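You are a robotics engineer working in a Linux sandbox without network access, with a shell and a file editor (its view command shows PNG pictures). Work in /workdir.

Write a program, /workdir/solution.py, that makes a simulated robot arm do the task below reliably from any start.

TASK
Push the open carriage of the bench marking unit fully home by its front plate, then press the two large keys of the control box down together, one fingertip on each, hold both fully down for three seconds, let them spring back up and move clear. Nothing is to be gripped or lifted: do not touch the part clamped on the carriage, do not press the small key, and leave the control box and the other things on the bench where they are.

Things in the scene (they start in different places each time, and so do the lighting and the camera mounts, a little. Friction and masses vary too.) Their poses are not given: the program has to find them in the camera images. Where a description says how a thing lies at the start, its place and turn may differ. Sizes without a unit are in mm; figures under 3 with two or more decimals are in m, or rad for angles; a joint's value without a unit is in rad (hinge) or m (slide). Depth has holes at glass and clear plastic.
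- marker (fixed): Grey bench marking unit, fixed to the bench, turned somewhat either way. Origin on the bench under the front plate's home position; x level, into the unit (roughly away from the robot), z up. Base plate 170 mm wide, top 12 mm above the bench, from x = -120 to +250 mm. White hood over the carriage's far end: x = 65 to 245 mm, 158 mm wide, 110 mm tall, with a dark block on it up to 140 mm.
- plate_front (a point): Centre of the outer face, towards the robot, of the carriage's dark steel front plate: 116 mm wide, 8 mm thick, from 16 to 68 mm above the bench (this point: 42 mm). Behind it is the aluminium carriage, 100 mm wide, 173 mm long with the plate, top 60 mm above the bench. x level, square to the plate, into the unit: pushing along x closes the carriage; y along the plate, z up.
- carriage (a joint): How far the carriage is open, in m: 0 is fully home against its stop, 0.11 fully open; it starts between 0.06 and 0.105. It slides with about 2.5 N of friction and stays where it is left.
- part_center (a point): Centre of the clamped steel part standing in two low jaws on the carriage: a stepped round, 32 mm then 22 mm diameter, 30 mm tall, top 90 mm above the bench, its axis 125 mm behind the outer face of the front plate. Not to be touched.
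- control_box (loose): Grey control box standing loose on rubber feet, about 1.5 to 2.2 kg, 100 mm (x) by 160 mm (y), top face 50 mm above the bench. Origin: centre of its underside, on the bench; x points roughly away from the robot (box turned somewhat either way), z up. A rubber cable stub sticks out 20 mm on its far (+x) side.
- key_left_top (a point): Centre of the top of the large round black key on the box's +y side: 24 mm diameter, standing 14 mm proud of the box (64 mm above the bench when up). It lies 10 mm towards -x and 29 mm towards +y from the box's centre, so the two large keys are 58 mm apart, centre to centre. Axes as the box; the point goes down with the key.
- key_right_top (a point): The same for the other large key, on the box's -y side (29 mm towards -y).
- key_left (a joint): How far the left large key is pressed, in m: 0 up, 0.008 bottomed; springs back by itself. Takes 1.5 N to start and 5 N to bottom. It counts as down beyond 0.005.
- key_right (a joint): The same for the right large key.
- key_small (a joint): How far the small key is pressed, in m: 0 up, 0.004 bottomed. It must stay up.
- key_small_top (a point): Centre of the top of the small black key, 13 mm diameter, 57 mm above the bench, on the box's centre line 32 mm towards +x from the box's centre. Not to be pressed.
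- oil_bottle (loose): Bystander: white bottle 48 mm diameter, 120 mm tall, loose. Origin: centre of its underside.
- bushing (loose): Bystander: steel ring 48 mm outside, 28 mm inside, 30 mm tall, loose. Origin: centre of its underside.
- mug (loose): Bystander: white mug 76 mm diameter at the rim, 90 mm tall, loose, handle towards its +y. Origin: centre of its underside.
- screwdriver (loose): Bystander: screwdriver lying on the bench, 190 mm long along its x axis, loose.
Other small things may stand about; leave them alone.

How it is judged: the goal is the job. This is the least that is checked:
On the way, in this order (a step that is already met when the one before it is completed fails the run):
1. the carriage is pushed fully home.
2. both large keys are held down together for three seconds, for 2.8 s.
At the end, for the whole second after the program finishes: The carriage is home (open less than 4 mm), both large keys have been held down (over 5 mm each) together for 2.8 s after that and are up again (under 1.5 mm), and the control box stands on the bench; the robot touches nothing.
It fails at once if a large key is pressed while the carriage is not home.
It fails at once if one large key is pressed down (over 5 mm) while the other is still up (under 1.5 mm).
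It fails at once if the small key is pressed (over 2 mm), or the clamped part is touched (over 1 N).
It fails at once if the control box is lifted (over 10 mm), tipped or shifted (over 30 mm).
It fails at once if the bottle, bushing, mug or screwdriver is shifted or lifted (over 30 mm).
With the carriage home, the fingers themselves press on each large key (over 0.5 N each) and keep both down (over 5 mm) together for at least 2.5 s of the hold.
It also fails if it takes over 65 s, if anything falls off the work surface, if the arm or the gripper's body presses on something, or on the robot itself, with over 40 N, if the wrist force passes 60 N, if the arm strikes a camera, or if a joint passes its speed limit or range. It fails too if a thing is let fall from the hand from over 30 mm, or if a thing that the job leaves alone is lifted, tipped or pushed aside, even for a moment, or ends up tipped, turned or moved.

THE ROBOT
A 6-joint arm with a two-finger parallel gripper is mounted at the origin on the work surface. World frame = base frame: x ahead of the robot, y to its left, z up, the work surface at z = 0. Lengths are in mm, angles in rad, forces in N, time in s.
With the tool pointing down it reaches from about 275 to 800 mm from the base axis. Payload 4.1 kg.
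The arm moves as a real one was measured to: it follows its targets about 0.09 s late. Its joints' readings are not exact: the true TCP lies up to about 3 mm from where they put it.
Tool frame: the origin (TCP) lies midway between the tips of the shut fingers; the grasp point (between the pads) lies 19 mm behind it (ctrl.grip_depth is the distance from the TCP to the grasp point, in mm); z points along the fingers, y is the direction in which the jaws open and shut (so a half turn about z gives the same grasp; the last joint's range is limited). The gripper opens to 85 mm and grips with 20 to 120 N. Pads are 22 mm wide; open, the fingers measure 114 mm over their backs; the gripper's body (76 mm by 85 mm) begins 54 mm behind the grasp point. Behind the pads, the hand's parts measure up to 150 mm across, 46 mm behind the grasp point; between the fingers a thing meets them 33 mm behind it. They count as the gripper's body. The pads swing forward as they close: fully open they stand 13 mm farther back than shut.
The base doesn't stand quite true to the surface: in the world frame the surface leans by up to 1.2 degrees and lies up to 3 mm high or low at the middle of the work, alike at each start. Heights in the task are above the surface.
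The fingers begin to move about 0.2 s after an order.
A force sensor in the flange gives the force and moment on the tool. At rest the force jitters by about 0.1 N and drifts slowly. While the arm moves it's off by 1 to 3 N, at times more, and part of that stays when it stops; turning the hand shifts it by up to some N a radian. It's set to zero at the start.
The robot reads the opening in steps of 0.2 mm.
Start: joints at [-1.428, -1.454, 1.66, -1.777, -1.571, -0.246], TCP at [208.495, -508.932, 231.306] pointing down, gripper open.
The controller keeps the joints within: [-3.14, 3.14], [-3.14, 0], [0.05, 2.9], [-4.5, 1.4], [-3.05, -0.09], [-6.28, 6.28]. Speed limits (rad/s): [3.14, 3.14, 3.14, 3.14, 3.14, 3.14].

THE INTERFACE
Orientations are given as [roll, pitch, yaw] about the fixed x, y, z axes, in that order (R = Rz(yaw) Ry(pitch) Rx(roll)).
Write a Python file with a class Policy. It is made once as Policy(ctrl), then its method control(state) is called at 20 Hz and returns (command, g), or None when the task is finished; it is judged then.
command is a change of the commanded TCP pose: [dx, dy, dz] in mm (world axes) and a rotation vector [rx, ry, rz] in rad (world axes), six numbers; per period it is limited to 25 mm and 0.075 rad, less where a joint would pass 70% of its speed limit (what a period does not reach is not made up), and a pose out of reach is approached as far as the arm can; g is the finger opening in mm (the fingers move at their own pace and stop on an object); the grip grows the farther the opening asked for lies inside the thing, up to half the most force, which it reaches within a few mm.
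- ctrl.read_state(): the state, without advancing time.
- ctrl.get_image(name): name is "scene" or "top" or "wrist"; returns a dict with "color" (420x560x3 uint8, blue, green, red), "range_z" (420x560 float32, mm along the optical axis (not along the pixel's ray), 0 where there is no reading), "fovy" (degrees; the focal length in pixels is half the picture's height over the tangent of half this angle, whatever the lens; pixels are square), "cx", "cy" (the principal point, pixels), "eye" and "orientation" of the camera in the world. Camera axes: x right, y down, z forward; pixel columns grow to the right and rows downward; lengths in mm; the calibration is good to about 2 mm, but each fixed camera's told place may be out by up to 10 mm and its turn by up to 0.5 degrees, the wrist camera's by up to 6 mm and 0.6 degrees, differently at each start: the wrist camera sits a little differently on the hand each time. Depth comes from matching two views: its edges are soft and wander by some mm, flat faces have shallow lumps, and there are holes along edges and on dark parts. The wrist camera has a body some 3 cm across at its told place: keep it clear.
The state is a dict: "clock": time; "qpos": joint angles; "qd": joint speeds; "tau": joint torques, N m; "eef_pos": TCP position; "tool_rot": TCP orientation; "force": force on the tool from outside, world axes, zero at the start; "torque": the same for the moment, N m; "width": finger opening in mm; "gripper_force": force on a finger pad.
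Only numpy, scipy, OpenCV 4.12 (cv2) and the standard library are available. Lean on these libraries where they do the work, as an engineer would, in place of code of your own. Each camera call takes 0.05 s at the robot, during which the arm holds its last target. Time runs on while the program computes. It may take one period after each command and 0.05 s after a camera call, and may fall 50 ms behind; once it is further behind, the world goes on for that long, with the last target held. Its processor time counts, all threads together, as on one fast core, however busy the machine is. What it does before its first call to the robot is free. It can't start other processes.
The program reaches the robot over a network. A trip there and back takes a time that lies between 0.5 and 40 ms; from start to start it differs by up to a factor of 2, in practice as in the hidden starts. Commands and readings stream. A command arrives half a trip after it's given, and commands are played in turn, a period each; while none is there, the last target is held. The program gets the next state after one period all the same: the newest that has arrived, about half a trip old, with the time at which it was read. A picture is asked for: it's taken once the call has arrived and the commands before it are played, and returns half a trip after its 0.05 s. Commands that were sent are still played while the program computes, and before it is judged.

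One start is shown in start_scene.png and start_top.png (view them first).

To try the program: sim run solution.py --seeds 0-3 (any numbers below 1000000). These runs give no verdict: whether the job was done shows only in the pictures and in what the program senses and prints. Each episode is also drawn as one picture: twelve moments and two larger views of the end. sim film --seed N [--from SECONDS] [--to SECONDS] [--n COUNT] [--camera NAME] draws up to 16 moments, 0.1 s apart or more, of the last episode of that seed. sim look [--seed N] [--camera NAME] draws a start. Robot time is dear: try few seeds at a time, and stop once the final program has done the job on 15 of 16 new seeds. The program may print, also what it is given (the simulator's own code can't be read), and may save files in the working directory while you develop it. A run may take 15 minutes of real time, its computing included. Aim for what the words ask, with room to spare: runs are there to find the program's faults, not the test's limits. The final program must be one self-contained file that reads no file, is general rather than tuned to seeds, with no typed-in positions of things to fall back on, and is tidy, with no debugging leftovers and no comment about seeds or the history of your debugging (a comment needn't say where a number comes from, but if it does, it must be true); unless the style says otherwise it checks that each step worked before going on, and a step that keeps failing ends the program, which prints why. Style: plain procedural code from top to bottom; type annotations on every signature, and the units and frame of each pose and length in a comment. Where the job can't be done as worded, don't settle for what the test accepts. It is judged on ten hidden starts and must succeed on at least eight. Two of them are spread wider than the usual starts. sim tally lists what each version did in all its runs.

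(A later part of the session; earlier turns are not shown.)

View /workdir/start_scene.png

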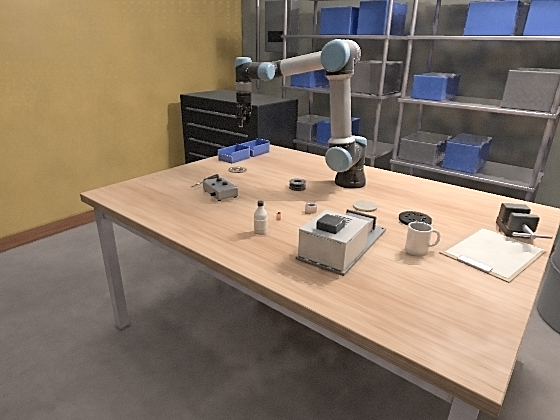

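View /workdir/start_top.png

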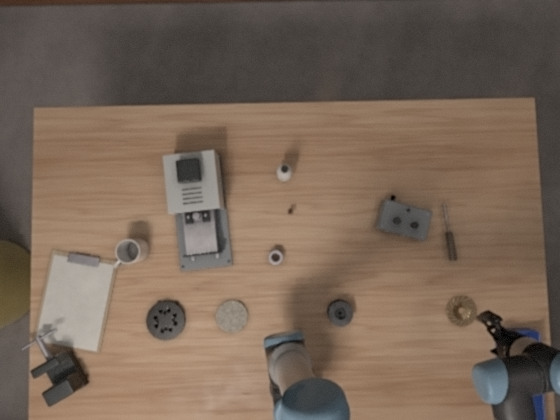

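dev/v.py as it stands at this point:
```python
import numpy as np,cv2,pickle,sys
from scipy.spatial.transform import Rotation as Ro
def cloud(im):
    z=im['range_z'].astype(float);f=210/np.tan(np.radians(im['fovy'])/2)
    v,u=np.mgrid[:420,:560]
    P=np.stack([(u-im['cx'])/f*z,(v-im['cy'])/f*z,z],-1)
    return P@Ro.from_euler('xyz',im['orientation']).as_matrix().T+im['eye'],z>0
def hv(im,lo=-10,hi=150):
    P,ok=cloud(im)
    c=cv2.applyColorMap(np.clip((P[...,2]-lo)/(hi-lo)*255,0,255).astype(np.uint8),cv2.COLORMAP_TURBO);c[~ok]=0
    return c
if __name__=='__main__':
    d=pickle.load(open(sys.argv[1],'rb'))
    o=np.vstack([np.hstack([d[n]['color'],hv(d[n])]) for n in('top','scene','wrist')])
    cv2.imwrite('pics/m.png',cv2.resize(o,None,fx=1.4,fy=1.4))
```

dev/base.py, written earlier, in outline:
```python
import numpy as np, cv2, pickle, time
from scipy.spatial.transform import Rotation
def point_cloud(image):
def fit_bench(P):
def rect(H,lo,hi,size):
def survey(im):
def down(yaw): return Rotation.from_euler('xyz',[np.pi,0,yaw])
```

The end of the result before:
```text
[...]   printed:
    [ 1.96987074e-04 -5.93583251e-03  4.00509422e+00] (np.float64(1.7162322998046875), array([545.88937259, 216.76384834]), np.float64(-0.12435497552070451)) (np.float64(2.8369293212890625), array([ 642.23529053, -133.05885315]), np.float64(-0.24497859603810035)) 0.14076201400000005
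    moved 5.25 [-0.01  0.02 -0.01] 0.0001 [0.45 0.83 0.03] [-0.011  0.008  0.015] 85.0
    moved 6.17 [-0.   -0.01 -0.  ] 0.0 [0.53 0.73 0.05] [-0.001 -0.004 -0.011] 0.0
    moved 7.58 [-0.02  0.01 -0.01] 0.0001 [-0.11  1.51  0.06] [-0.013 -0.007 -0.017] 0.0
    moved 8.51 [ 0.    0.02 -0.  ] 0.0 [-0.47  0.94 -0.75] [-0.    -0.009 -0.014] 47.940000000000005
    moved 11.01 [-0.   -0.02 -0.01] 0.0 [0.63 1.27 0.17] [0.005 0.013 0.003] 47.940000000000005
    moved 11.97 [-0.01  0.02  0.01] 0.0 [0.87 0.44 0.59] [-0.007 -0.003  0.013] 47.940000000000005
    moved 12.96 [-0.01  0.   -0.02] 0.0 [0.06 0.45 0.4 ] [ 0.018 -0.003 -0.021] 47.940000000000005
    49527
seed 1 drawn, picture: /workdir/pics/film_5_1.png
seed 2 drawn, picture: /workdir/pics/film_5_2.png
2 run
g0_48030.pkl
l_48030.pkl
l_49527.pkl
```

```bash
cd /workdir/dev; python3 -c "
from v import *
for f,o in (('48030','m'),('49527','m2')):
  d=pickle.load(open(f'../data/l_{f}.pkl','rb'))
  R=[np.hstack([d[n]['color'],hv(d[n])]) for n in ('m_open','m_shut','m_low','b_high','b_low','b_vlow')]
  cv2.imwrite(f'../pics/{o}.png',np.hstack([np.vstack(R[:3]),np.vstack(R[3:])]))
"
```

View /workdir/pics/m.png

View /workdir/pics/m2.png

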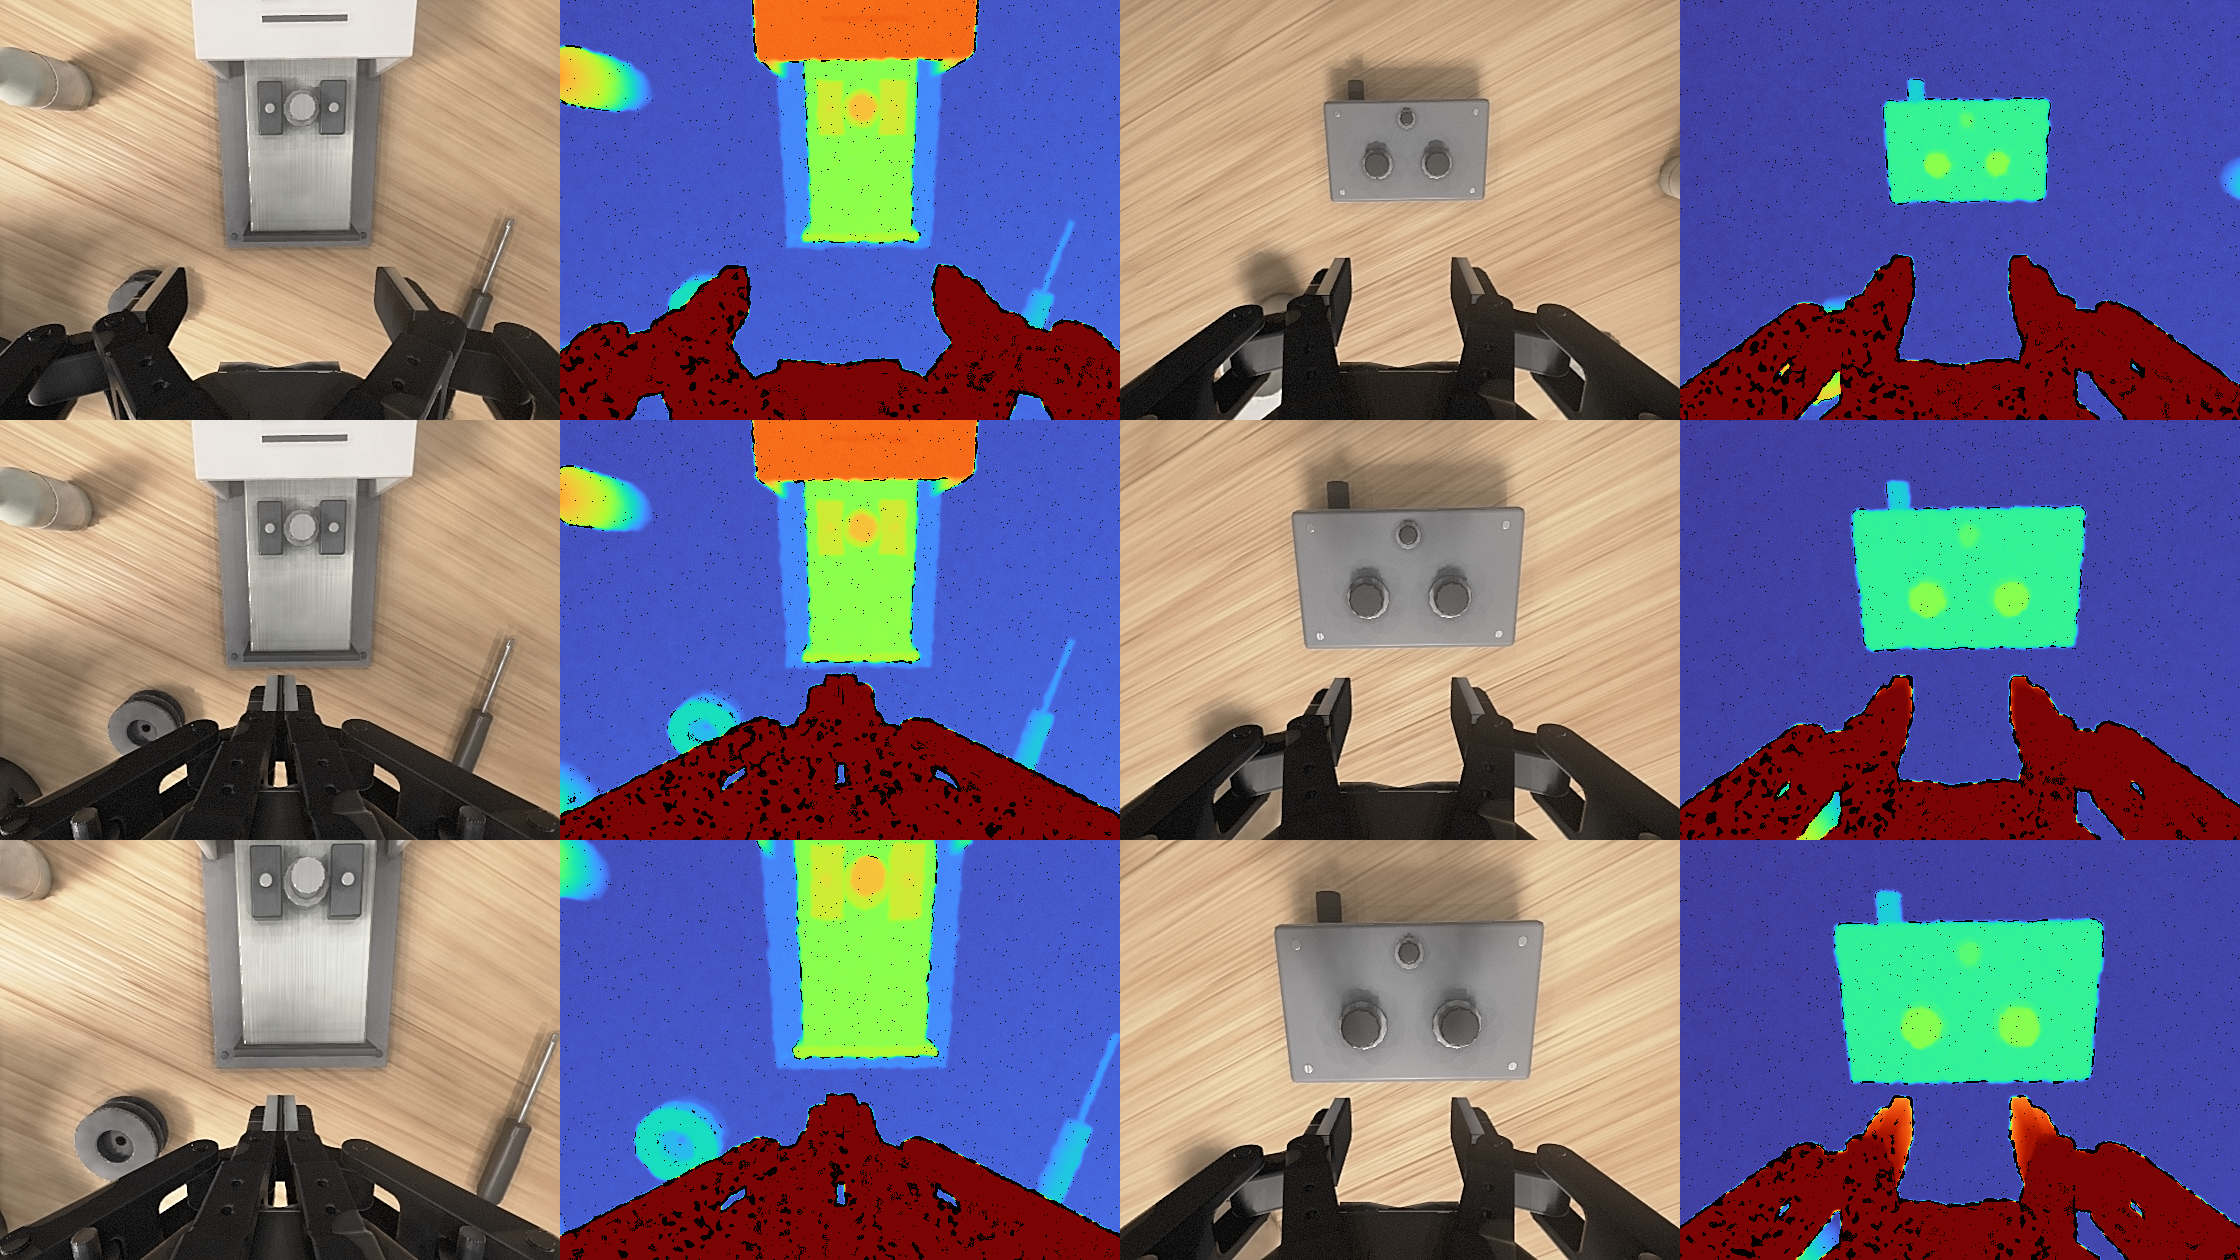

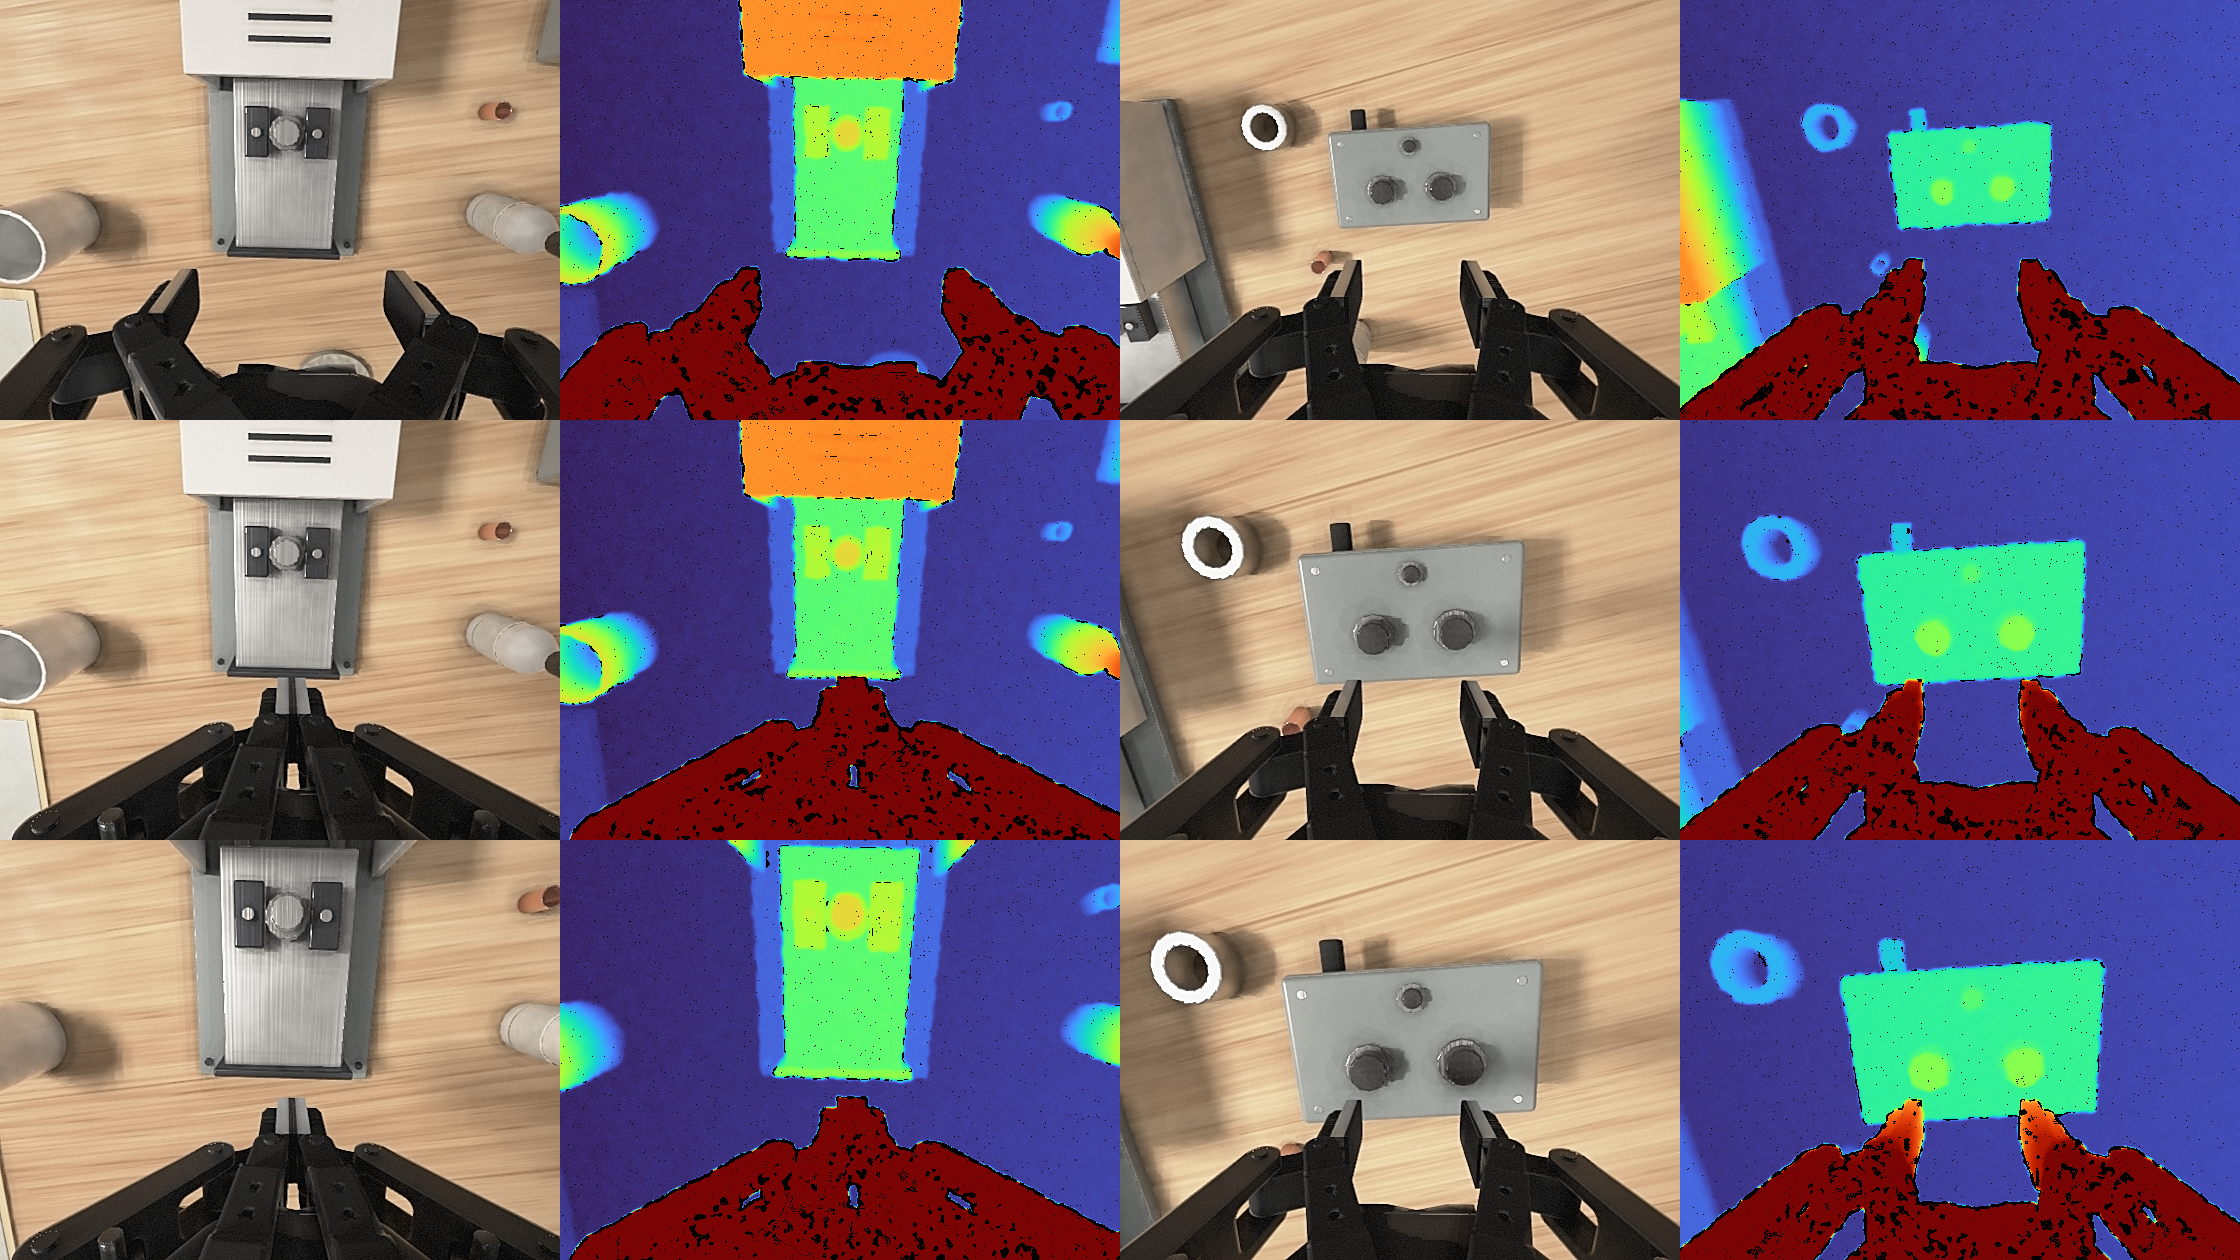

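```bash
cd /workdir/dev; cat > an.py <<'E'
from base import *
import glob
rows=[]
for f in ('48030','49527'):
  d=pickle.load(open(f'../data/l_{f}.pkl','rb'))
  row=[]
  for n in ('start','m_open','m_shut','m_low','b_high','b_low','b_low2','b_vlow'):
    im=d[n];s=im['state'];P=point_cloud(im);R=Rotation.from_euler('xyz',s['tool_rot']).as_matrix()
    T=(P-s['eef_pos'])@R
    print(f,n,'eye',((im['eye']-s['eef_pos'])@R).round(1),'bench',fit_bench(P).round(4),round(im['cx'],1),round(im['cy'],1))
    if n in('m_open','m_shut','b_high'):
      T=T[(T[:,2]<15)&(T[:,2]>-60)&(abs(T[:,1])<65)]
      for a,b in ((1,2),(0,2)):
        I=np.full((320,520 if a==1 else 200,3),255,np.uint8)
        c=I.shape[1]//2
        for k in range(-60,61,10): cv2.line(I,(c+k*4,0),(c+k*4,320),(200,200,200) if k else (0,0,255));cv2.line(I,(0,240+k*4),(520,240+k*4),(200,200,200) if k else (0,0,255))
        u=(c+T[:,a]*4).astype(int);v=(240+T[:,b]*4).astype(int);ok=(u>=0)&(u<I.shape[1])&(v>=0)&(v<320)
        I[v[ok],u[ok]]=0;row.append(I)
  rows.append(np.vstack([np.hstack(row[i:i+2]) for i in (0,2,4)]))
cv2.imwrite('../pics/m.png',np.hstack(rows))
d=pickle.load(open(f'../data/l_48030.pkl','rb'))
cv2.imwrite('../pics/m2.png',cv2.resize((255*(d['b_high']['color'][230:380,130:430]/255)**.5).astype(np.uint8),None,fx=4,fy=4,interpolation=cv2.INTER_CUBIC))
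E
python3 an.py
```

View /workdir/pics/m.png

View /workdir/pics/m2.png

```text
48030 start eye [  67.6   -2.9 -142.8] bench [-7.0000e-04 -7.2000e-03  5.9964e+00] 283.2 212.3
48030 m_open eye [  67.6   -2.9 -142.8] bench [-5.3000e-03 -8.2000e-03  6.6036e+00] 283.2 212.3
48030 m_shut eye [  67.6   -2.9 -142.7] bench [-5.4000e-03 -8.1000e-03  6.6475e+00] 283.2 212.3
48030 m_low eye [  67.6   -2.9 -142.8] bench [-5.6000e-03 -8.5000e-03  6.1993e+00] 283.2 212.3
48030 b_high eye [  67.6   -2.9 -142.8] bench [-4.1000e-03 -1.5000e-03  4.4445e+00] 283.2 212.3
48030 b_low eye [  67.6   -2.9 -142.8] bench [-4.200e-03 -1.400e-03  3.846e+00] 283.2 212.3
48030 b_low2 eye [  67.6   -2.9 -142.8] bench [-4.1000e-03 -1.4000e-03  3.7889e+00] 283.2 212.3
48030 b_vlow eye [  67.6   -2.9 -142.7] bench [-4.0000e-03 -1.4000e-03  3.5291e+00] 283.2 212.3
49527 start eye [  67.6   -2.9 -142.8] bench [-0.0062 -0.012  -0.3376] 283.2 212.3
49527 m_open eye [  67.6   -2.9 -142.8] bench [-0.0038 -0.0098  1.5583] 283.2 212.3
49527 m_shut eye [  67.6   -2.9 -142.8] bench [-0.0049 -0.0092  2.0221] 283.2 212.3
49527 m_low eye [  67.6   -2.9 -142.8] bench [-0.0035 -0.01    1.5277] 283.2 212.3
49527 b_high eye [  67.6   -2.9 -142.8] bench [-0.0029 -0.0114  0.2963] 283.2 212.3
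49527 b_low eye [  67.6   -2.9 -142.8] bench [-0.003  -0.0113  0.5574] 283.2 212.3
49527 b_low2 eye [  67.6   -2.9 -142.8] bench [-0.003  -0.0112  0.5769] 283.2 212.3
49527 b_vlow eye [  67.6   -2.9 -142.8] bench [-0.0031 -0.0114  0.6854] 283.2 212.3
```

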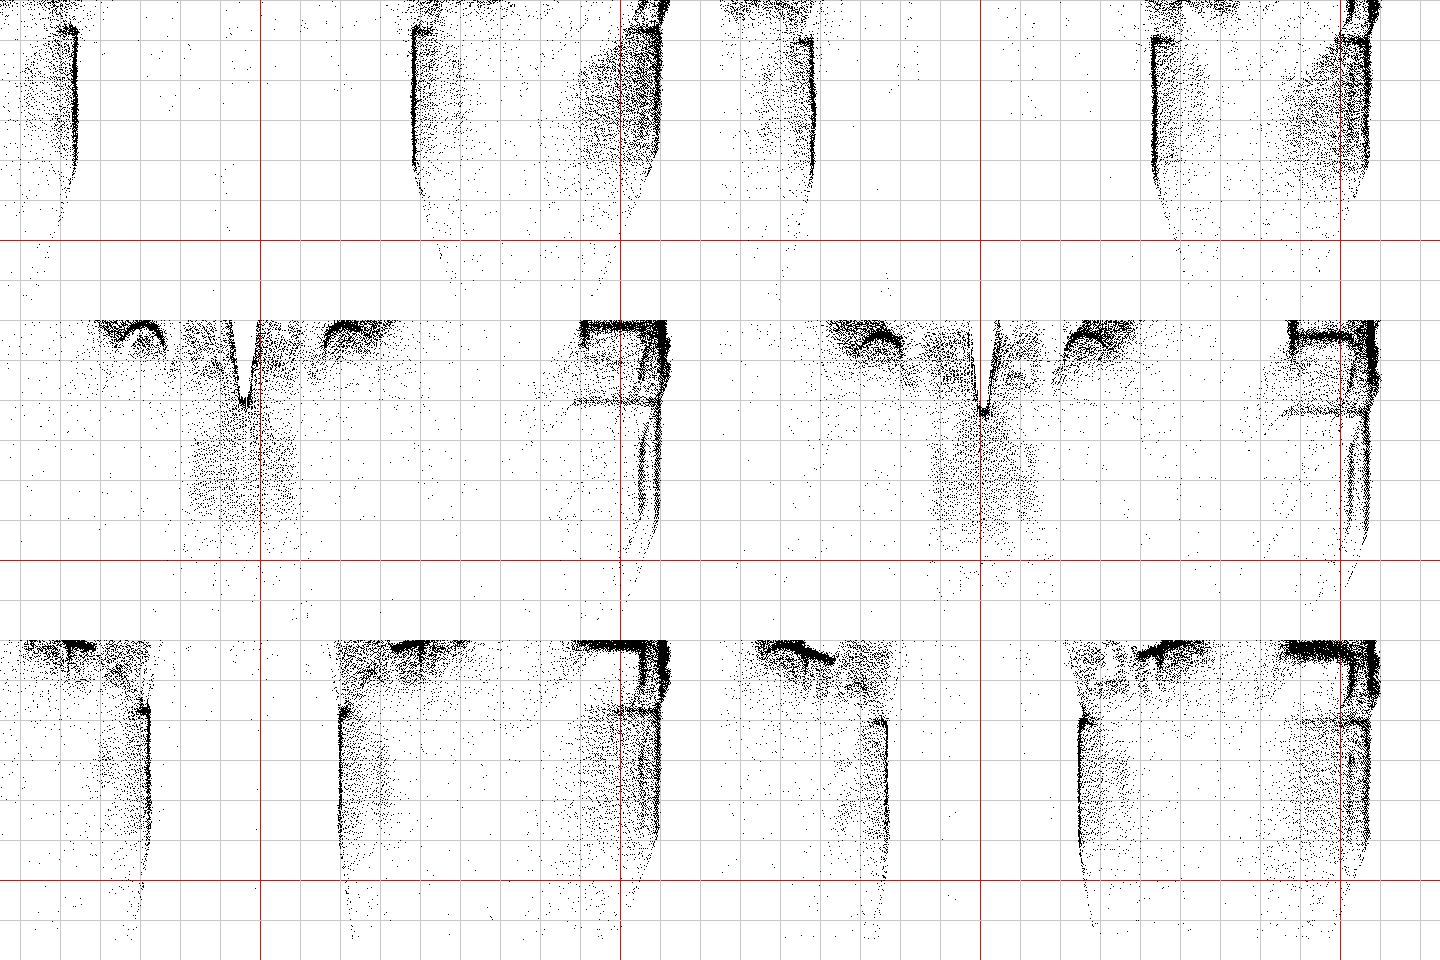

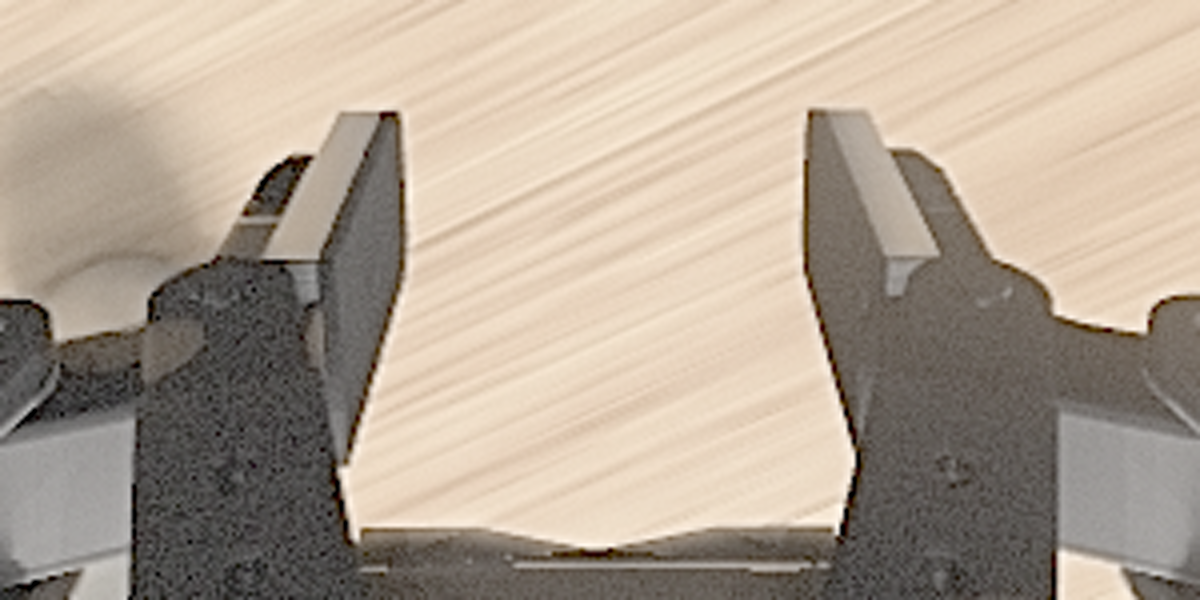

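```bash
cd /workdir; cat > solution.py <<'E'
"""Push the marking unit's carriage home, then hold down both large keys of the control box.

Lengths are in mm, angles in rad, forces in N, times in s.
Frames:
  world   the robot's base frame.
  tool    origin at the TCP, z along the fingers, y along the jaws' travel.
  marker  origin on the bench under the front plate's home position, x into the unit, z up.
  box     origin on the bench under the box's centre, x towards the small key, z up.
A frame's pose is a 4x4 matrix that takes its coordinates (mm) to world coordinates (mm).
Steps that move the arm are generators that yield one (command, finger opening) per period.
"""
from typing import Any, Generator

import cv2
import numpy as np
from scipy.spatial.transform import Rotation

Command = tuple[np.ndarray, float]  # TCP step (mm and rad, world), finger opening (mm)
Steps = Generator[Command, None, None]

PERIOD = 0.05  # s
ATTEMPTS = 3  # tries of a step before the program gives up

# Hand: mm, tool frame.
PAD_HALF_WIDTH = 11.0  # along x
TIP_THICKNESS = 7.5  # along y
SHUT = 0.0  # finger opening

# Marking unit: mm, marker frame.
HOOD_SIZE = (180.0, 158.0)  # along x, along y
HOOD_FRONT = 65.0  # x
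HOME_TOLERANCE = 3.0  # largest opening, as the camera measures it, that counts as home

# Control box: mm, box frame.
BOX_SIZE = (100.0, 160.0)  # along x, along y
KEY_X = -10.0  # x of both large keys
KEY_SPACING = 58.0  # along y, centre to centre
KEY_TOP = 64.0  # z of a large key that is up
KEY_STROKE = 8.0  # along z
KEY_OPENING = KEY_SPACING - TIP_THICKNESS  # finger opening that centres a tip on each key

# TCP heights: mm above the bench.
TRAVEL_HEIGHT = 220.0
PUSH_HEIGHT = 44.0
KEY_VIEW_HEIGHT = 125.0

# Speeds: mm/s.
TRAVEL_SPEED = 350.0
APPROACH_SPEED = 150.0
PUSH_SPEED = 40.0
CREEP_SPEED = 4.0
TURN_SPEED = 1.0  # rad/s

# Forces: N.
BUMP_FORCE = 15.0  # means a collision where the way should be free
STOP_FORCE = 12.0  # carriage against its stop; sliding takes 2.5
PRESS_FORCE = 18.0  # both keys on their stops; bottoming takes 5 each

HOLD_TIME = 3.3  # s


class StepFailed(Exception):
    """A step did not work; the message says why."""


# ---------------------------------------------------------------- geometry

def make_frame(bench: np.ndarray, xy: np.ndarray, yaw: float) -> np.ndarray:
    """Pose (mm, world) of a frame standing on the bench at xy (mm, world), turned by yaw."""
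    z_axis = np.r_[-bench[:2], 1.0]
    z_axis /= np.linalg.norm(z_axis)
    y_axis = np.cross(z_axis, [np.cos(yaw), np.sin(yaw), 0.0])
    y_axis /= np.linalg.norm(y_axis)
    frame = np.eye(4)
    frame[:3] = np.c_[np.cross(y_axis, z_axis), y_axis, z_axis, np.r_[xy, bench @ np.r_[xy, 1.0]]]
    return frame


def to_world(frame: np.ndarray, points: Any) -> np.ndarray:
    """Points (mm, given frame) as points (mm, world)."""
    return np.asarray(points) @ frame[:3, :3].T + frame[:3, 3]


def to_local(frame: np.ndarray, points: np.ndarray) -> np.ndarray:
    """Points (mm, world) as points (mm, given frame)."""
    return (points - frame[:3, 3]) @ frame[:3, :3]


def yaw_of(frame: np.ndarray) -> float:
    """Heading (rad, world) of a frame's x axis."""
    return float(np.arctan2(frame[1, 0], frame[0, 0]))


def tool_frame(state: dict) -> np.ndarray:
    """Pose (mm, world) of the tool frame."""
    frame = np.eye(4)
    frame[:3] = np.c_[Rotation.from_euler("xyz", state["tool_rot"]).as_matrix(), state["eef_pos"]]
    return frame


# ---------------------------------------------------------------- seeing

def point_cloud(image: dict) -> np.ndarray:
    """The valid depth pixels of a picture as points (mm, world)."""
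    depth = image["range_z"]  # mm along the optical axis
    focal = 0.5 * depth.shape[0] / np.tan(np.radians(image["fovy"]) / 2)  # pixels
    rows, cols = np.nonzero(depth > 0)
    rays = np.c_[(cols - image["cx"]) / focal, (rows - image["cy"]) / focal, np.ones(len(rows))]
    turn = Rotation.from_euler("xyz", image["orientation"]).as_matrix()
    return (rays * depth[rows, cols, None]) @ turn.T + image["eye"]


def fit_bench(points: np.ndarray) -> np.ndarray:
    """The bench as (a, b, c) of z = a x + b y + c (mm, world), from points (mm, world)."""
    low = points[np.abs(points[:, 2]) < 35.0][::7]
    if len(low) < 500:
        raise StepFailed("the bench is not in view")
    design = np.c_[low[:, :2], np.ones(len(low))]
    bench = np.array([0.0, 0.0, np.median(low[:, 2])])
    for tolerance in (12.0, 8.0, 5.0, 4.0, 3.0):  # mm off the plane
        near = np.abs(design @ bench - low[:, 2]) < tolerance
        bench = np.linalg.lstsq(design[near], low[near, 2], rcond=None)[0]
    return bench


def find_rectangle(xy: np.ndarray, size: tuple[float, float], name: str) -> tuple[np.ndarray, float]:
    """Centre (mm, world) and yaw of the patch of points xy (mm, world) that measures size (mm).

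    The yaw is that of the side size[0], taken in the sense that points away from the robot.
    """
    cell = 4.0  # mm
    if len(xy) == 0:
        raise StepFailed(f"the {name} is not in view")
    corner = xy.min(axis=0) - 10 * cell  # mm, world
    index = ((xy - corner) / cell).astype(int)
    mask = np.zeros(index.max(axis=0)[::-1] + 11, np.uint8)
    mask[index[:, 1], index[:, 0]] = 1
    mask = cv2.morphologyEx(mask, cv2.MORPH_CLOSE, np.ones((3, 3), np.uint8))
    # Opening with a 60 mm disc drops slim things, even where they adjoin the patch.
    mask = cv2.morphologyEx(mask, cv2.MORPH_OPEN, cv2.getStructuringElement(cv2.MORPH_ELLIPSE, (15, 15)))
    best, least_misfit = None, 20.0  # mm
    for outline in cv2.findContours(mask, cv2.RETR_EXTERNAL, cv2.CHAIN_APPROX_SIMPLE)[0]:
        centre, sides, degrees = cv2.minAreaRect(outline)
        for ordered, yaw in ((sides, np.radians(degrees)), (sides[::-1], np.radians(degrees + 90))):
            yaw = (yaw + np.pi / 2) % np.pi - np.pi / 2
            misfit = np.abs(np.array(ordered) * cell - size).max()  # mm
            if misfit < least_misfit and abs(yaw) < np.radians(70):
                best, least_misfit = (corner + (np.array(centre) + 0.5) * cell, yaw), misfit
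    if best is None:
        raise StepFailed(f"nothing on the bench has the size of the {name}")
    return best


def survey(ctrl: Any) -> tuple[np.ndarray, np.ndarray]:
    """Rough poses (mm, world) of the marker and box frames, from the top camera."""
    points = point_cloud(ctrl.get_image("top"))  # mm, world
    reach = np.hypot(points[:, 0], points[:, 1])  # mm from the base axis
    points = points[(points[:, 0] > 100.0) & (reach > 200.0) & (reach < 1100.0)]
    bench = fit_bench(points)
    height = points[:, 2] - points[:, :2] @ bench[:2] - bench[2]  # mm above the bench

    hood_xy, yaw = find_rectangle(points[(height > 95.0) & (height < 160.0), :2], HOOD_SIZE, "hood")
    hood_to_origin = HOOD_FRONT + HOOD_SIZE[0] / 2  # mm
    marker = make_frame(bench, hood_xy - hood_to_origin * np.array([np.cos(yaw), np.sin(yaw)]), yaw)

    x, y, _ = to_local(marker, points).T  # mm, marker frame
    on_marker = (x > -130.0) & (x < 260.0) & (np.abs(y) < 95.0)
    box_xy, yaw = find_rectangle(points[(height > 32.0) & (height < 75.0) & ~on_marker, :2], BOX_SIZE, "control box")
    return marker, make_frame(bench, box_xy, yaw)


def calibrate_wrist(ctrl: Any) -> np.ndarray:
    """How far (mm, tool frame) the wrist camera misplaces things, from its view of the open pads."""
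    points = point_cloud(ctrl.get_image("wrist"))  # mm, world
    state = ctrl.read_state()
    x, y, z = to_local(tool_frame(state), points).T  # mm, tool frame
    on_pad = (z > -44.0) & (z < -26.0) & (np.abs(x) < 22.0) & (np.abs(np.abs(y) - state["width"] / 2) < 16.0)
    left, right = on_pad & (y > 0), on_pad & (y < 0)
    if min(left.sum(), right.sum()) < 100:
        raise StepFailed("the wrist camera does not see the finger pads")
    inner_left, inner_right = np.percentile(y[left], 20), np.percentile(y[right], 80)  # mm, tool y
    front = np.percentile(x[on_pad], 90)  # mm, tool x
    if abs(inner_left - inner_right - state["width"]) > 4.0:
        raise StepFailed("the pads in the wrist picture do not match the finger opening")
    return np.array([front - PAD_HALF_WIDTH, (inner_left + inner_right) / 2, 0.0])


def wrist_cloud(ctrl: Any, camera_error: np.ndarray) -> np.ndarray:
    """Points (mm, world) beyond the fingertips, corrected for camera_error (mm, tool frame)."""
    points = point_cloud(ctrl.get_image("wrist"))  # mm, world
    tool = tool_frame(ctrl.read_state())
    local = to_local(tool, points) - camera_error  # mm, tool frame
    return to_world(tool, local[local[:, 2] > 25.0])


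def strip_extents(across: np.ndarray, along: np.ndarray, start: float, end: float) -> np.ndarray:
    """Cut points into 5 mm strips from across = start to end (all in mm, any one frame).

    Returns a row for each filled strip: its middle, and the least and greatest value of along.
    """
    rows = []
    for middle in np.arange(start, end, 5.0) + 2.5:
        values = along[np.abs(across - middle) < 2.5]
        if len(values) >= 20:
            rows.append((middle, *np.percentile(values, [0.5, 99.5])))
    if len(rows) < 6:
        raise StepFailed("the marking unit's edges are not in the wrist picture")
    return np.array(rows)


def front_edges(points: np.ndarray, marker: np.ndarray) -> tuple[float, float]:
    """x (mm, marker frame) of the front plate's and the hood's front edges in points (mm, world)."""
    x, y, z = to_local(marker, points).T  # mm, marker frame
    plate = (z > 56.0) & (z < 76.0) & (x > -135.0) & (x < 45.0)
    hood = (z > 101.0) & (z < 120.0) & (x > 40.0) & (x < 120.0)
    plate_x = np.median(strip_extents(y[plate], x[plate], -35.0, 35.0)[:, 1])
    hood_x = np.median(strip_extents(y[hood], x[hood], -35.0, 35.0)[:, 1])
    return float(plate_x), float(hood_x)


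def locate_marker(points: np.ndarray, rough: np.ndarray) -> tuple[np.ndarray, float]:
    """The marker's pose (mm, world) and the carriage's opening (mm), from points (mm, world)."""
    bench = fit_bench(points)
    marker = make_frame(bench, rough[:2, 3], yaw_of(rough))
    plate_x, _ = front_edges(points, marker)  # mm, marker frame

    # The carriage's centre line gives the direction of the slide.
    x, y, z = to_local(marker, points).T  # mm, marker frame
    carriage = (z > 50.0) & (z < 95.0) & (np.abs(y) < 78.0)
    strips = strip_extents(x[carriage], y[carriage], plate_x + 15.0, 45.0)
    strips = strips[np.abs(strips[:, 2] - strips[:, 1] - 100.0) < 10.0]
    if len(strips) < 5:
        raise StepFailed("what lies before the hood is not as wide as the carriage")
    slope, side = np.polyfit(strips[:, 0], strips[:, 1:].mean(axis=1), 1)
    marker = make_frame(bench, to_world(marker, [0.0, side, 0.0])[:2], yaw_of(marker) + np.arctan(slope))

    plate_x, hood_x = front_edges(points, marker)  # mm, marker frame
    home_x = hood_x - HOOD_FRONT  # mm, marker frame
    marker = make_frame(bench, to_world(marker, [home_x, 0.0, 0.0])[:2], yaw_of(marker))
    return marker, home_x - plate_x


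def locate_box(points: np.ndarray, rough: np.ndarray) -> tuple[np.ndarray, np.ndarray]:
    """The box's pose (mm, world) and how far each large key is down (mm), from points (mm, world)."""
    bench = fit_bench(points)
    box = make_frame(bench, rough[:2, 3], yaw_of(rough))
    local = to_local(box, points)  # mm, box frame
    lid = local[(np.abs(local[:, 0]) < 40.0) & (np.abs(local[:, 1]) < 70.0)]  # mm, box frame
    if len(lid) < 1000:
        raise StepFailed("the control box is not in the wrist picture")
    lid_z = np.median(lid[:, 2])  # mm, box frame
    raised = local[(local[:, 2] > lid_z + 9.0) & (local[:, 2] < lid_z + 20.0)]  # mm, box frame

    keys = []  # centres of the left and right key tops: mm, box frame
    for side in (1.0, -1.0):
        centre = np.array([KEY_X, side * KEY_SPACING / 2, 0.0])
        for radius in (28.0, 18.0, 15.0):  # mm
            top = raised[np.linalg.norm(raised[:, :2] - centre[:2], axis=1) < radius]
            if len(top) < 100:
                raise StepFailed("a large key is not seen standing up")
            centre = np.r_[top[:, :2].mean(axis=0), np.percentile(top[:, 2], 65)]
        keys.append(centre)
    left, right = to_world(box, keys)  # mm, world
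    if abs(np.linalg.norm(left - right) - KEY_SPACING) > 4.0:
        raise StepFailed("the two keys seen are not the right distance apart")
    yaw = np.arctan2(right[0] - left[0], left[1] - right[1])
    box_xy = (left + right)[:2] / 2 - KEY_X * np.array([np.cos(yaw), np.sin(yaw)])  # mm, world
    return make_frame(bench, box_xy, yaw), lid_z + 14.0 - np.array(keys)[:, 2]


# ---------------------------------------------------------------- moving

def wait(seconds: float, opening: float) -> Steps:
    """Hold the arm still with the fingers at opening (mm)."""
    for _ in range(round(seconds / PERIOD)):
        yield np.zeros(6), opening


def move(ctrl: Any, frame: np.ndarray, target: Any, opening: float, speed: float) -> Steps:
    """Move the TCP to target (mm, given frame), fingers along the frame's -z and tool x along its x.

    The path bends round the robot's base; speed (mm/s) is its peak and opening is in mm.
    """
    state = ctrl.read_state()
    goal = to_world(frame, target)  # mm, world
    goal_turn = Rotation.from_matrix(frame[:3, :3]) * Rotation.from_euler("x", np.pi)
    turn = (goal_turn * Rotation.from_euler("xyz", state["tool_rot"]).inv()).as_rotvec()  # rad, world
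    # Cylindrical world coordinates: radius (mm), bearing (rad), z (mm).
    start, end = (np.array([np.hypot(x, y), np.arctan2(y, x), z]) for x, y, z in (state["eef_pos"], goal))
    length = np.linalg.norm((end - start) * [1.0, max(start[0], end[0]), 1.0])  # mm
    duration = max(0.3, np.pi / 2 * max(length / speed, np.linalg.norm(turn) / TURN_SPEED))
    share = (1 - np.cos(np.linspace(0, np.pi, int(duration / PERIOD) + 2)))[:, None] / 2
    radius, bearing, z = (start + share * (end - start)).T
    path = np.c_[radius * np.cos(bearing), radius * np.sin(bearing), z, share * turn]  # mm and rad, world
    for step in np.diff(path, axis=0):
        yield step, opening
    yield from wait(0.35, opening)
    miss = np.linalg.norm(ctrl.read_state()["eef_pos"] - goal)  # mm
    if miss > 3.0:
        raise StepFailed(f"the arm stopped {miss:.0f} mm from its target")


def rest_force(ctrl: Any, opening: float) -> Generator[Command, None, np.ndarray]:
    """Mean force (N, world) over a short standstill with the fingers at opening (mm)."""
    readings = []
    for _ in range(4):
        yield np.zeros(6), opening
        readings.append(ctrl.read_state()["force"])
    return np.mean(readings, axis=0)


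def advance(ctrl: Any, direction: np.ndarray, distance: float, speed: float, opening: float,
            zero: np.ndarray, limit: float) -> Generator[Command, None, bool]:
    """Go up to distance (mm) along direction (unit, world) at speed (mm/s), fingers at opening (mm).

    Stops and returns True once the opposing force, counted from zero (N, world), passes limit (N).
    """
    count = max(1, int(np.ceil(distance / (speed * PERIOD))))
    for _ in range(count):
        if (zero - ctrl.read_state()["force"]) @ direction > limit:
            return True
        yield np.r_[direction * distance / count, 0.0, 0.0, 0.0], opening
    return False


# ---------------------------------------------------------------- the job

def close_carriage(ctrl: Any, marker: np.ndarray, camera_error: np.ndarray) -> Steps:
    """Push the carriage of the marker (rough pose: mm, world) home with the shut fingers."""
    yield from move(ctrl, marker, [-65.0, 0.0, TRAVEL_HEIGHT], SHUT, TRAVEL_SPEED)
    marker, gap = locate_marker(wrist_cloud(ctrl, camera_error), marker)
    print("marker", marker[:3, 3], yaw_of(marker), gap)
    inward, up = marker[:3, 0], marker[:3, 2]
    start_x = -gap - PAD_HALF_WIDTH - 18.0
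    yield from move(ctrl, marker, [start_x, 0.0, 110.0], SHUT, TRAVEL_SPEED)
    zero = yield from rest_force(ctrl, SHUT)
    if (yield from advance(ctrl, -up, 110.0 - PUSH_HEIGHT, 60.0, SHUT, zero, BUMP_FORCE)):
        raise StepFailed("bump")
    yield from wait(0.3, SHUT)
    zero = yield from rest_force(ctrl, SHUT)
    if (yield from advance(ctrl, inward, gap + 18.0 - 9.0, PUSH_SPEED, SHUT, zero, BUMP_FORCE)):
        raise StepFailed("bump")
    hit = yield from advance(ctrl, inward, 18.0, CREEP_SPEED, SHUT, zero, STOP_FORCE)
    yield from wait(0.3, SHUT)
    print("stop", hit, to_local(marker, ctrl.read_state()["eef_pos"]), (ctrl.read_state()["force"] - zero) @ marker[:3, :3])
    yield from move(ctrl, marker, [-35.0, 0.0, PUSH_HEIGHT], SHUT, APPROACH_SPEED)
    yield from move(ctrl, marker, [-35.0, 0.0, TRAVEL_HEIGHT], SHUT, TRAVEL_SPEED)
    print("edges", front_edges(wrist_cloud(ctrl, camera_error), marker))


def press_keys(ctrl: Any, box: np.ndarray, camera_error: np.ndarray) -> Steps:
    yield from move(ctrl, box, [KEY_X - 15.0, 0.0, TRAVEL_HEIGHT], KEY_OPENING, TRAVEL_SPEED)
    box, down = locate_box(wrist_cloud(ctrl, camera_error), box)
    print("box", box[:3, 3], yaw_of(box), down)
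    yield from move(ctrl, box, [KEY_X - 5.0, 0.0, KEY_VIEW_HEIGHT], KEY_OPENING, TRAVEL_SPEED)
    box, down = locate_box(wrist_cloud(ctrl, camera_error), box)
    print("box", box[:3, 3], yaw_of(box), down)
    yield from move(ctrl, box, [KEY_X, 0.0, KEY_TOP + 8.0], KEY_OPENING, APPROACH_SPEED)
    zero = yield from rest_force(ctrl, KEY_OPENING)
    hit = yield from advance(ctrl, -box[:3, 2], 28.0, CREEP_SPEED, KEY_OPENING, zero, PRESS_FORCE)
    yield from wait(0.3, KEY_OPENING)
    ctrl.get_image("wrist")
    print("press", hit, to_local(box, ctrl.read_state()["eef_pos"]), (ctrl.read_state()["force"] - zero) @ box[:3, :3])
    yield from wait(HOLD_TIME, KEY_OPENING)
    yield from move(ctrl, box, [KEY_X, 0.0, KEY_TOP + 8.0], KEY_OPENING, 30.0)
    yield from move(ctrl, box, [KEY_X - 5.0, 0.0, KEY_VIEW_HEIGHT], KEY_OPENING, APPROACH_SPEED)
    box, down = locate_box(wrist_cloud(ctrl, camera_error), box)
    print("box", box[:3, 3], yaw_of(box), down)


def job(ctrl: Any) -> Steps:
    """The whole task, from the first look to standing clear."""
    try:
        marker, box = survey(ctrl)
        camera_error = calibrate_wrist(ctrl)
        print(camera_error)
        yield from close_carriage(ctrl, marker, camera_error)
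        yield from press_keys(ctrl, box, camera_error)
    except StepFailed as failure:
        print(f"Stopped: {failure}")


class Policy:
    """Plays the job, one command per control period."""

    def __init__(self, ctrl: Any) -> None:
        self.steps = job(ctrl)

    def control(self, state: dict) -> Command | None:
        return next(self.steps, None)
E
cat > dev/tail.py <<'E'

import pickle as _pk
_P=Policy
class _C:
    def __init__(s,c): s.c=c; s.ims=[]
    def read_state(s): return s.c.read_state()
    def get_image(s,n):
        im=s.c.get_image(n); s.ims.append(dict(im,state=s.c.read_state(),name=n)); return im
class Policy(_P):
    def __init__(s,c): s.c=_C(c); s.log=[]; _P.__init__(s,s.c)
    def control(s,st):
        r=_P.control(s,st); s.log.append((st,r))
        if r is None:
            k=int(abs(s.c.ims[0]['eye'][0])*100); print('log',k)
            _pk.dump((s.log,s.c.ims),open(f'/workdir/data/r_{k}.pkl','wb'))
        return r
E
cd dev; cat > t.py <<'E'
import sys;sys.path.insert(0,'..')
from solution import *
import pickle
np.set_printoptions(precision=2,suppress=True)
class C:
    def __init__(s,im): s.im=im
    def get_image(s,n): return s.im
    def read_state(s): return s.im['state']
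if __name__=='__main__':
 for f in ('48030','49527'):
  d=pickle.load(open(f'../data/l_{f}.pkl','rb'))
  m,b=survey(C(d['top']));print(m[:3,3],yaw_of(m),b[:3,3],yaw_of(b))
  e=calibrate_wrist(C(d['start']));print(e,calibrate_wrist(C(d['m_open'])))
  for n in('m_open','m_shut'):
    P=wrist_cloud(C(d[n]),e);M,g=locate_marker(P,m);L=to_local(M,P);p=L[(L[:,2]>84)&(L[:,2]<95)&(abs(L[:,1])<20)&(L[:,0]<60)]
    print(M[:3,3],yaw_of(M),g,'part',p.mean(0)+[g,0,0])
  for n in('b_high','b_low','b_low2','b_vlow'):
    B,k=locate_box(wrist_cloud(C(d[n]),e),b);print(B[:3,3],yaw_of(B),k)
E
python3 t.py
```

```text
[ 468.44 -216.65    0.04] 0.48450133436176085 [579.51 291.97  -0.58] -0.46366726388283563
[-1.54 -3.91  0.  ] [-1.48 -3.89  0.  ]
[ 478.49 -230.64    5.92] 0.499629181294583 91.83075806464618 part [123.06   0.53  88.75]
[ 478.34 -230.76    5.91] 0.4881564471969863 91.44335006061792 part [122.96   0.66  88.7 ]
[589.76 281.42   1.58] -0.44261147208458906 [0.06 0.25]
[589.93 280.72   0.97] -0.4511479640052511 [0.1  0.14]
[590.07 280.86   0.96] -0.44945990647868017 [0.17 0.16]
[590.22 280.48   0.75] -0.4555175370878578 [0.19 0.16]
[546.19 218.33   2.85] -0.1355254887949817 [ 641.29 -134.02    4.85] -0.2449727591309652
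[-4.2   0.88  0.  ] [-4.06  0.92  0.  ]
[538.96 217.84  -2.62] -0.1568266983571184 101.36248420689607 part [123.63   0.25  89.58]
[539.03 217.96  -2.61] -0.15169829634660534 99.71120797347628 part [118.29  -0.13  89.63]
[ 633.41 -134.84    0.01] -0.17728560550377417 [0.23 0.33]
[ 633.69 -134.37    0.19] -0.18183206523460607 [-0.09 -0.02]
[ 633.55 -134.28    0.2 ] -0.1800049721987055 [-0.07 -0.04]
[ 633.84 -134.32    0.24] -0.1836590167335133 [-0.06 -0.07]
```

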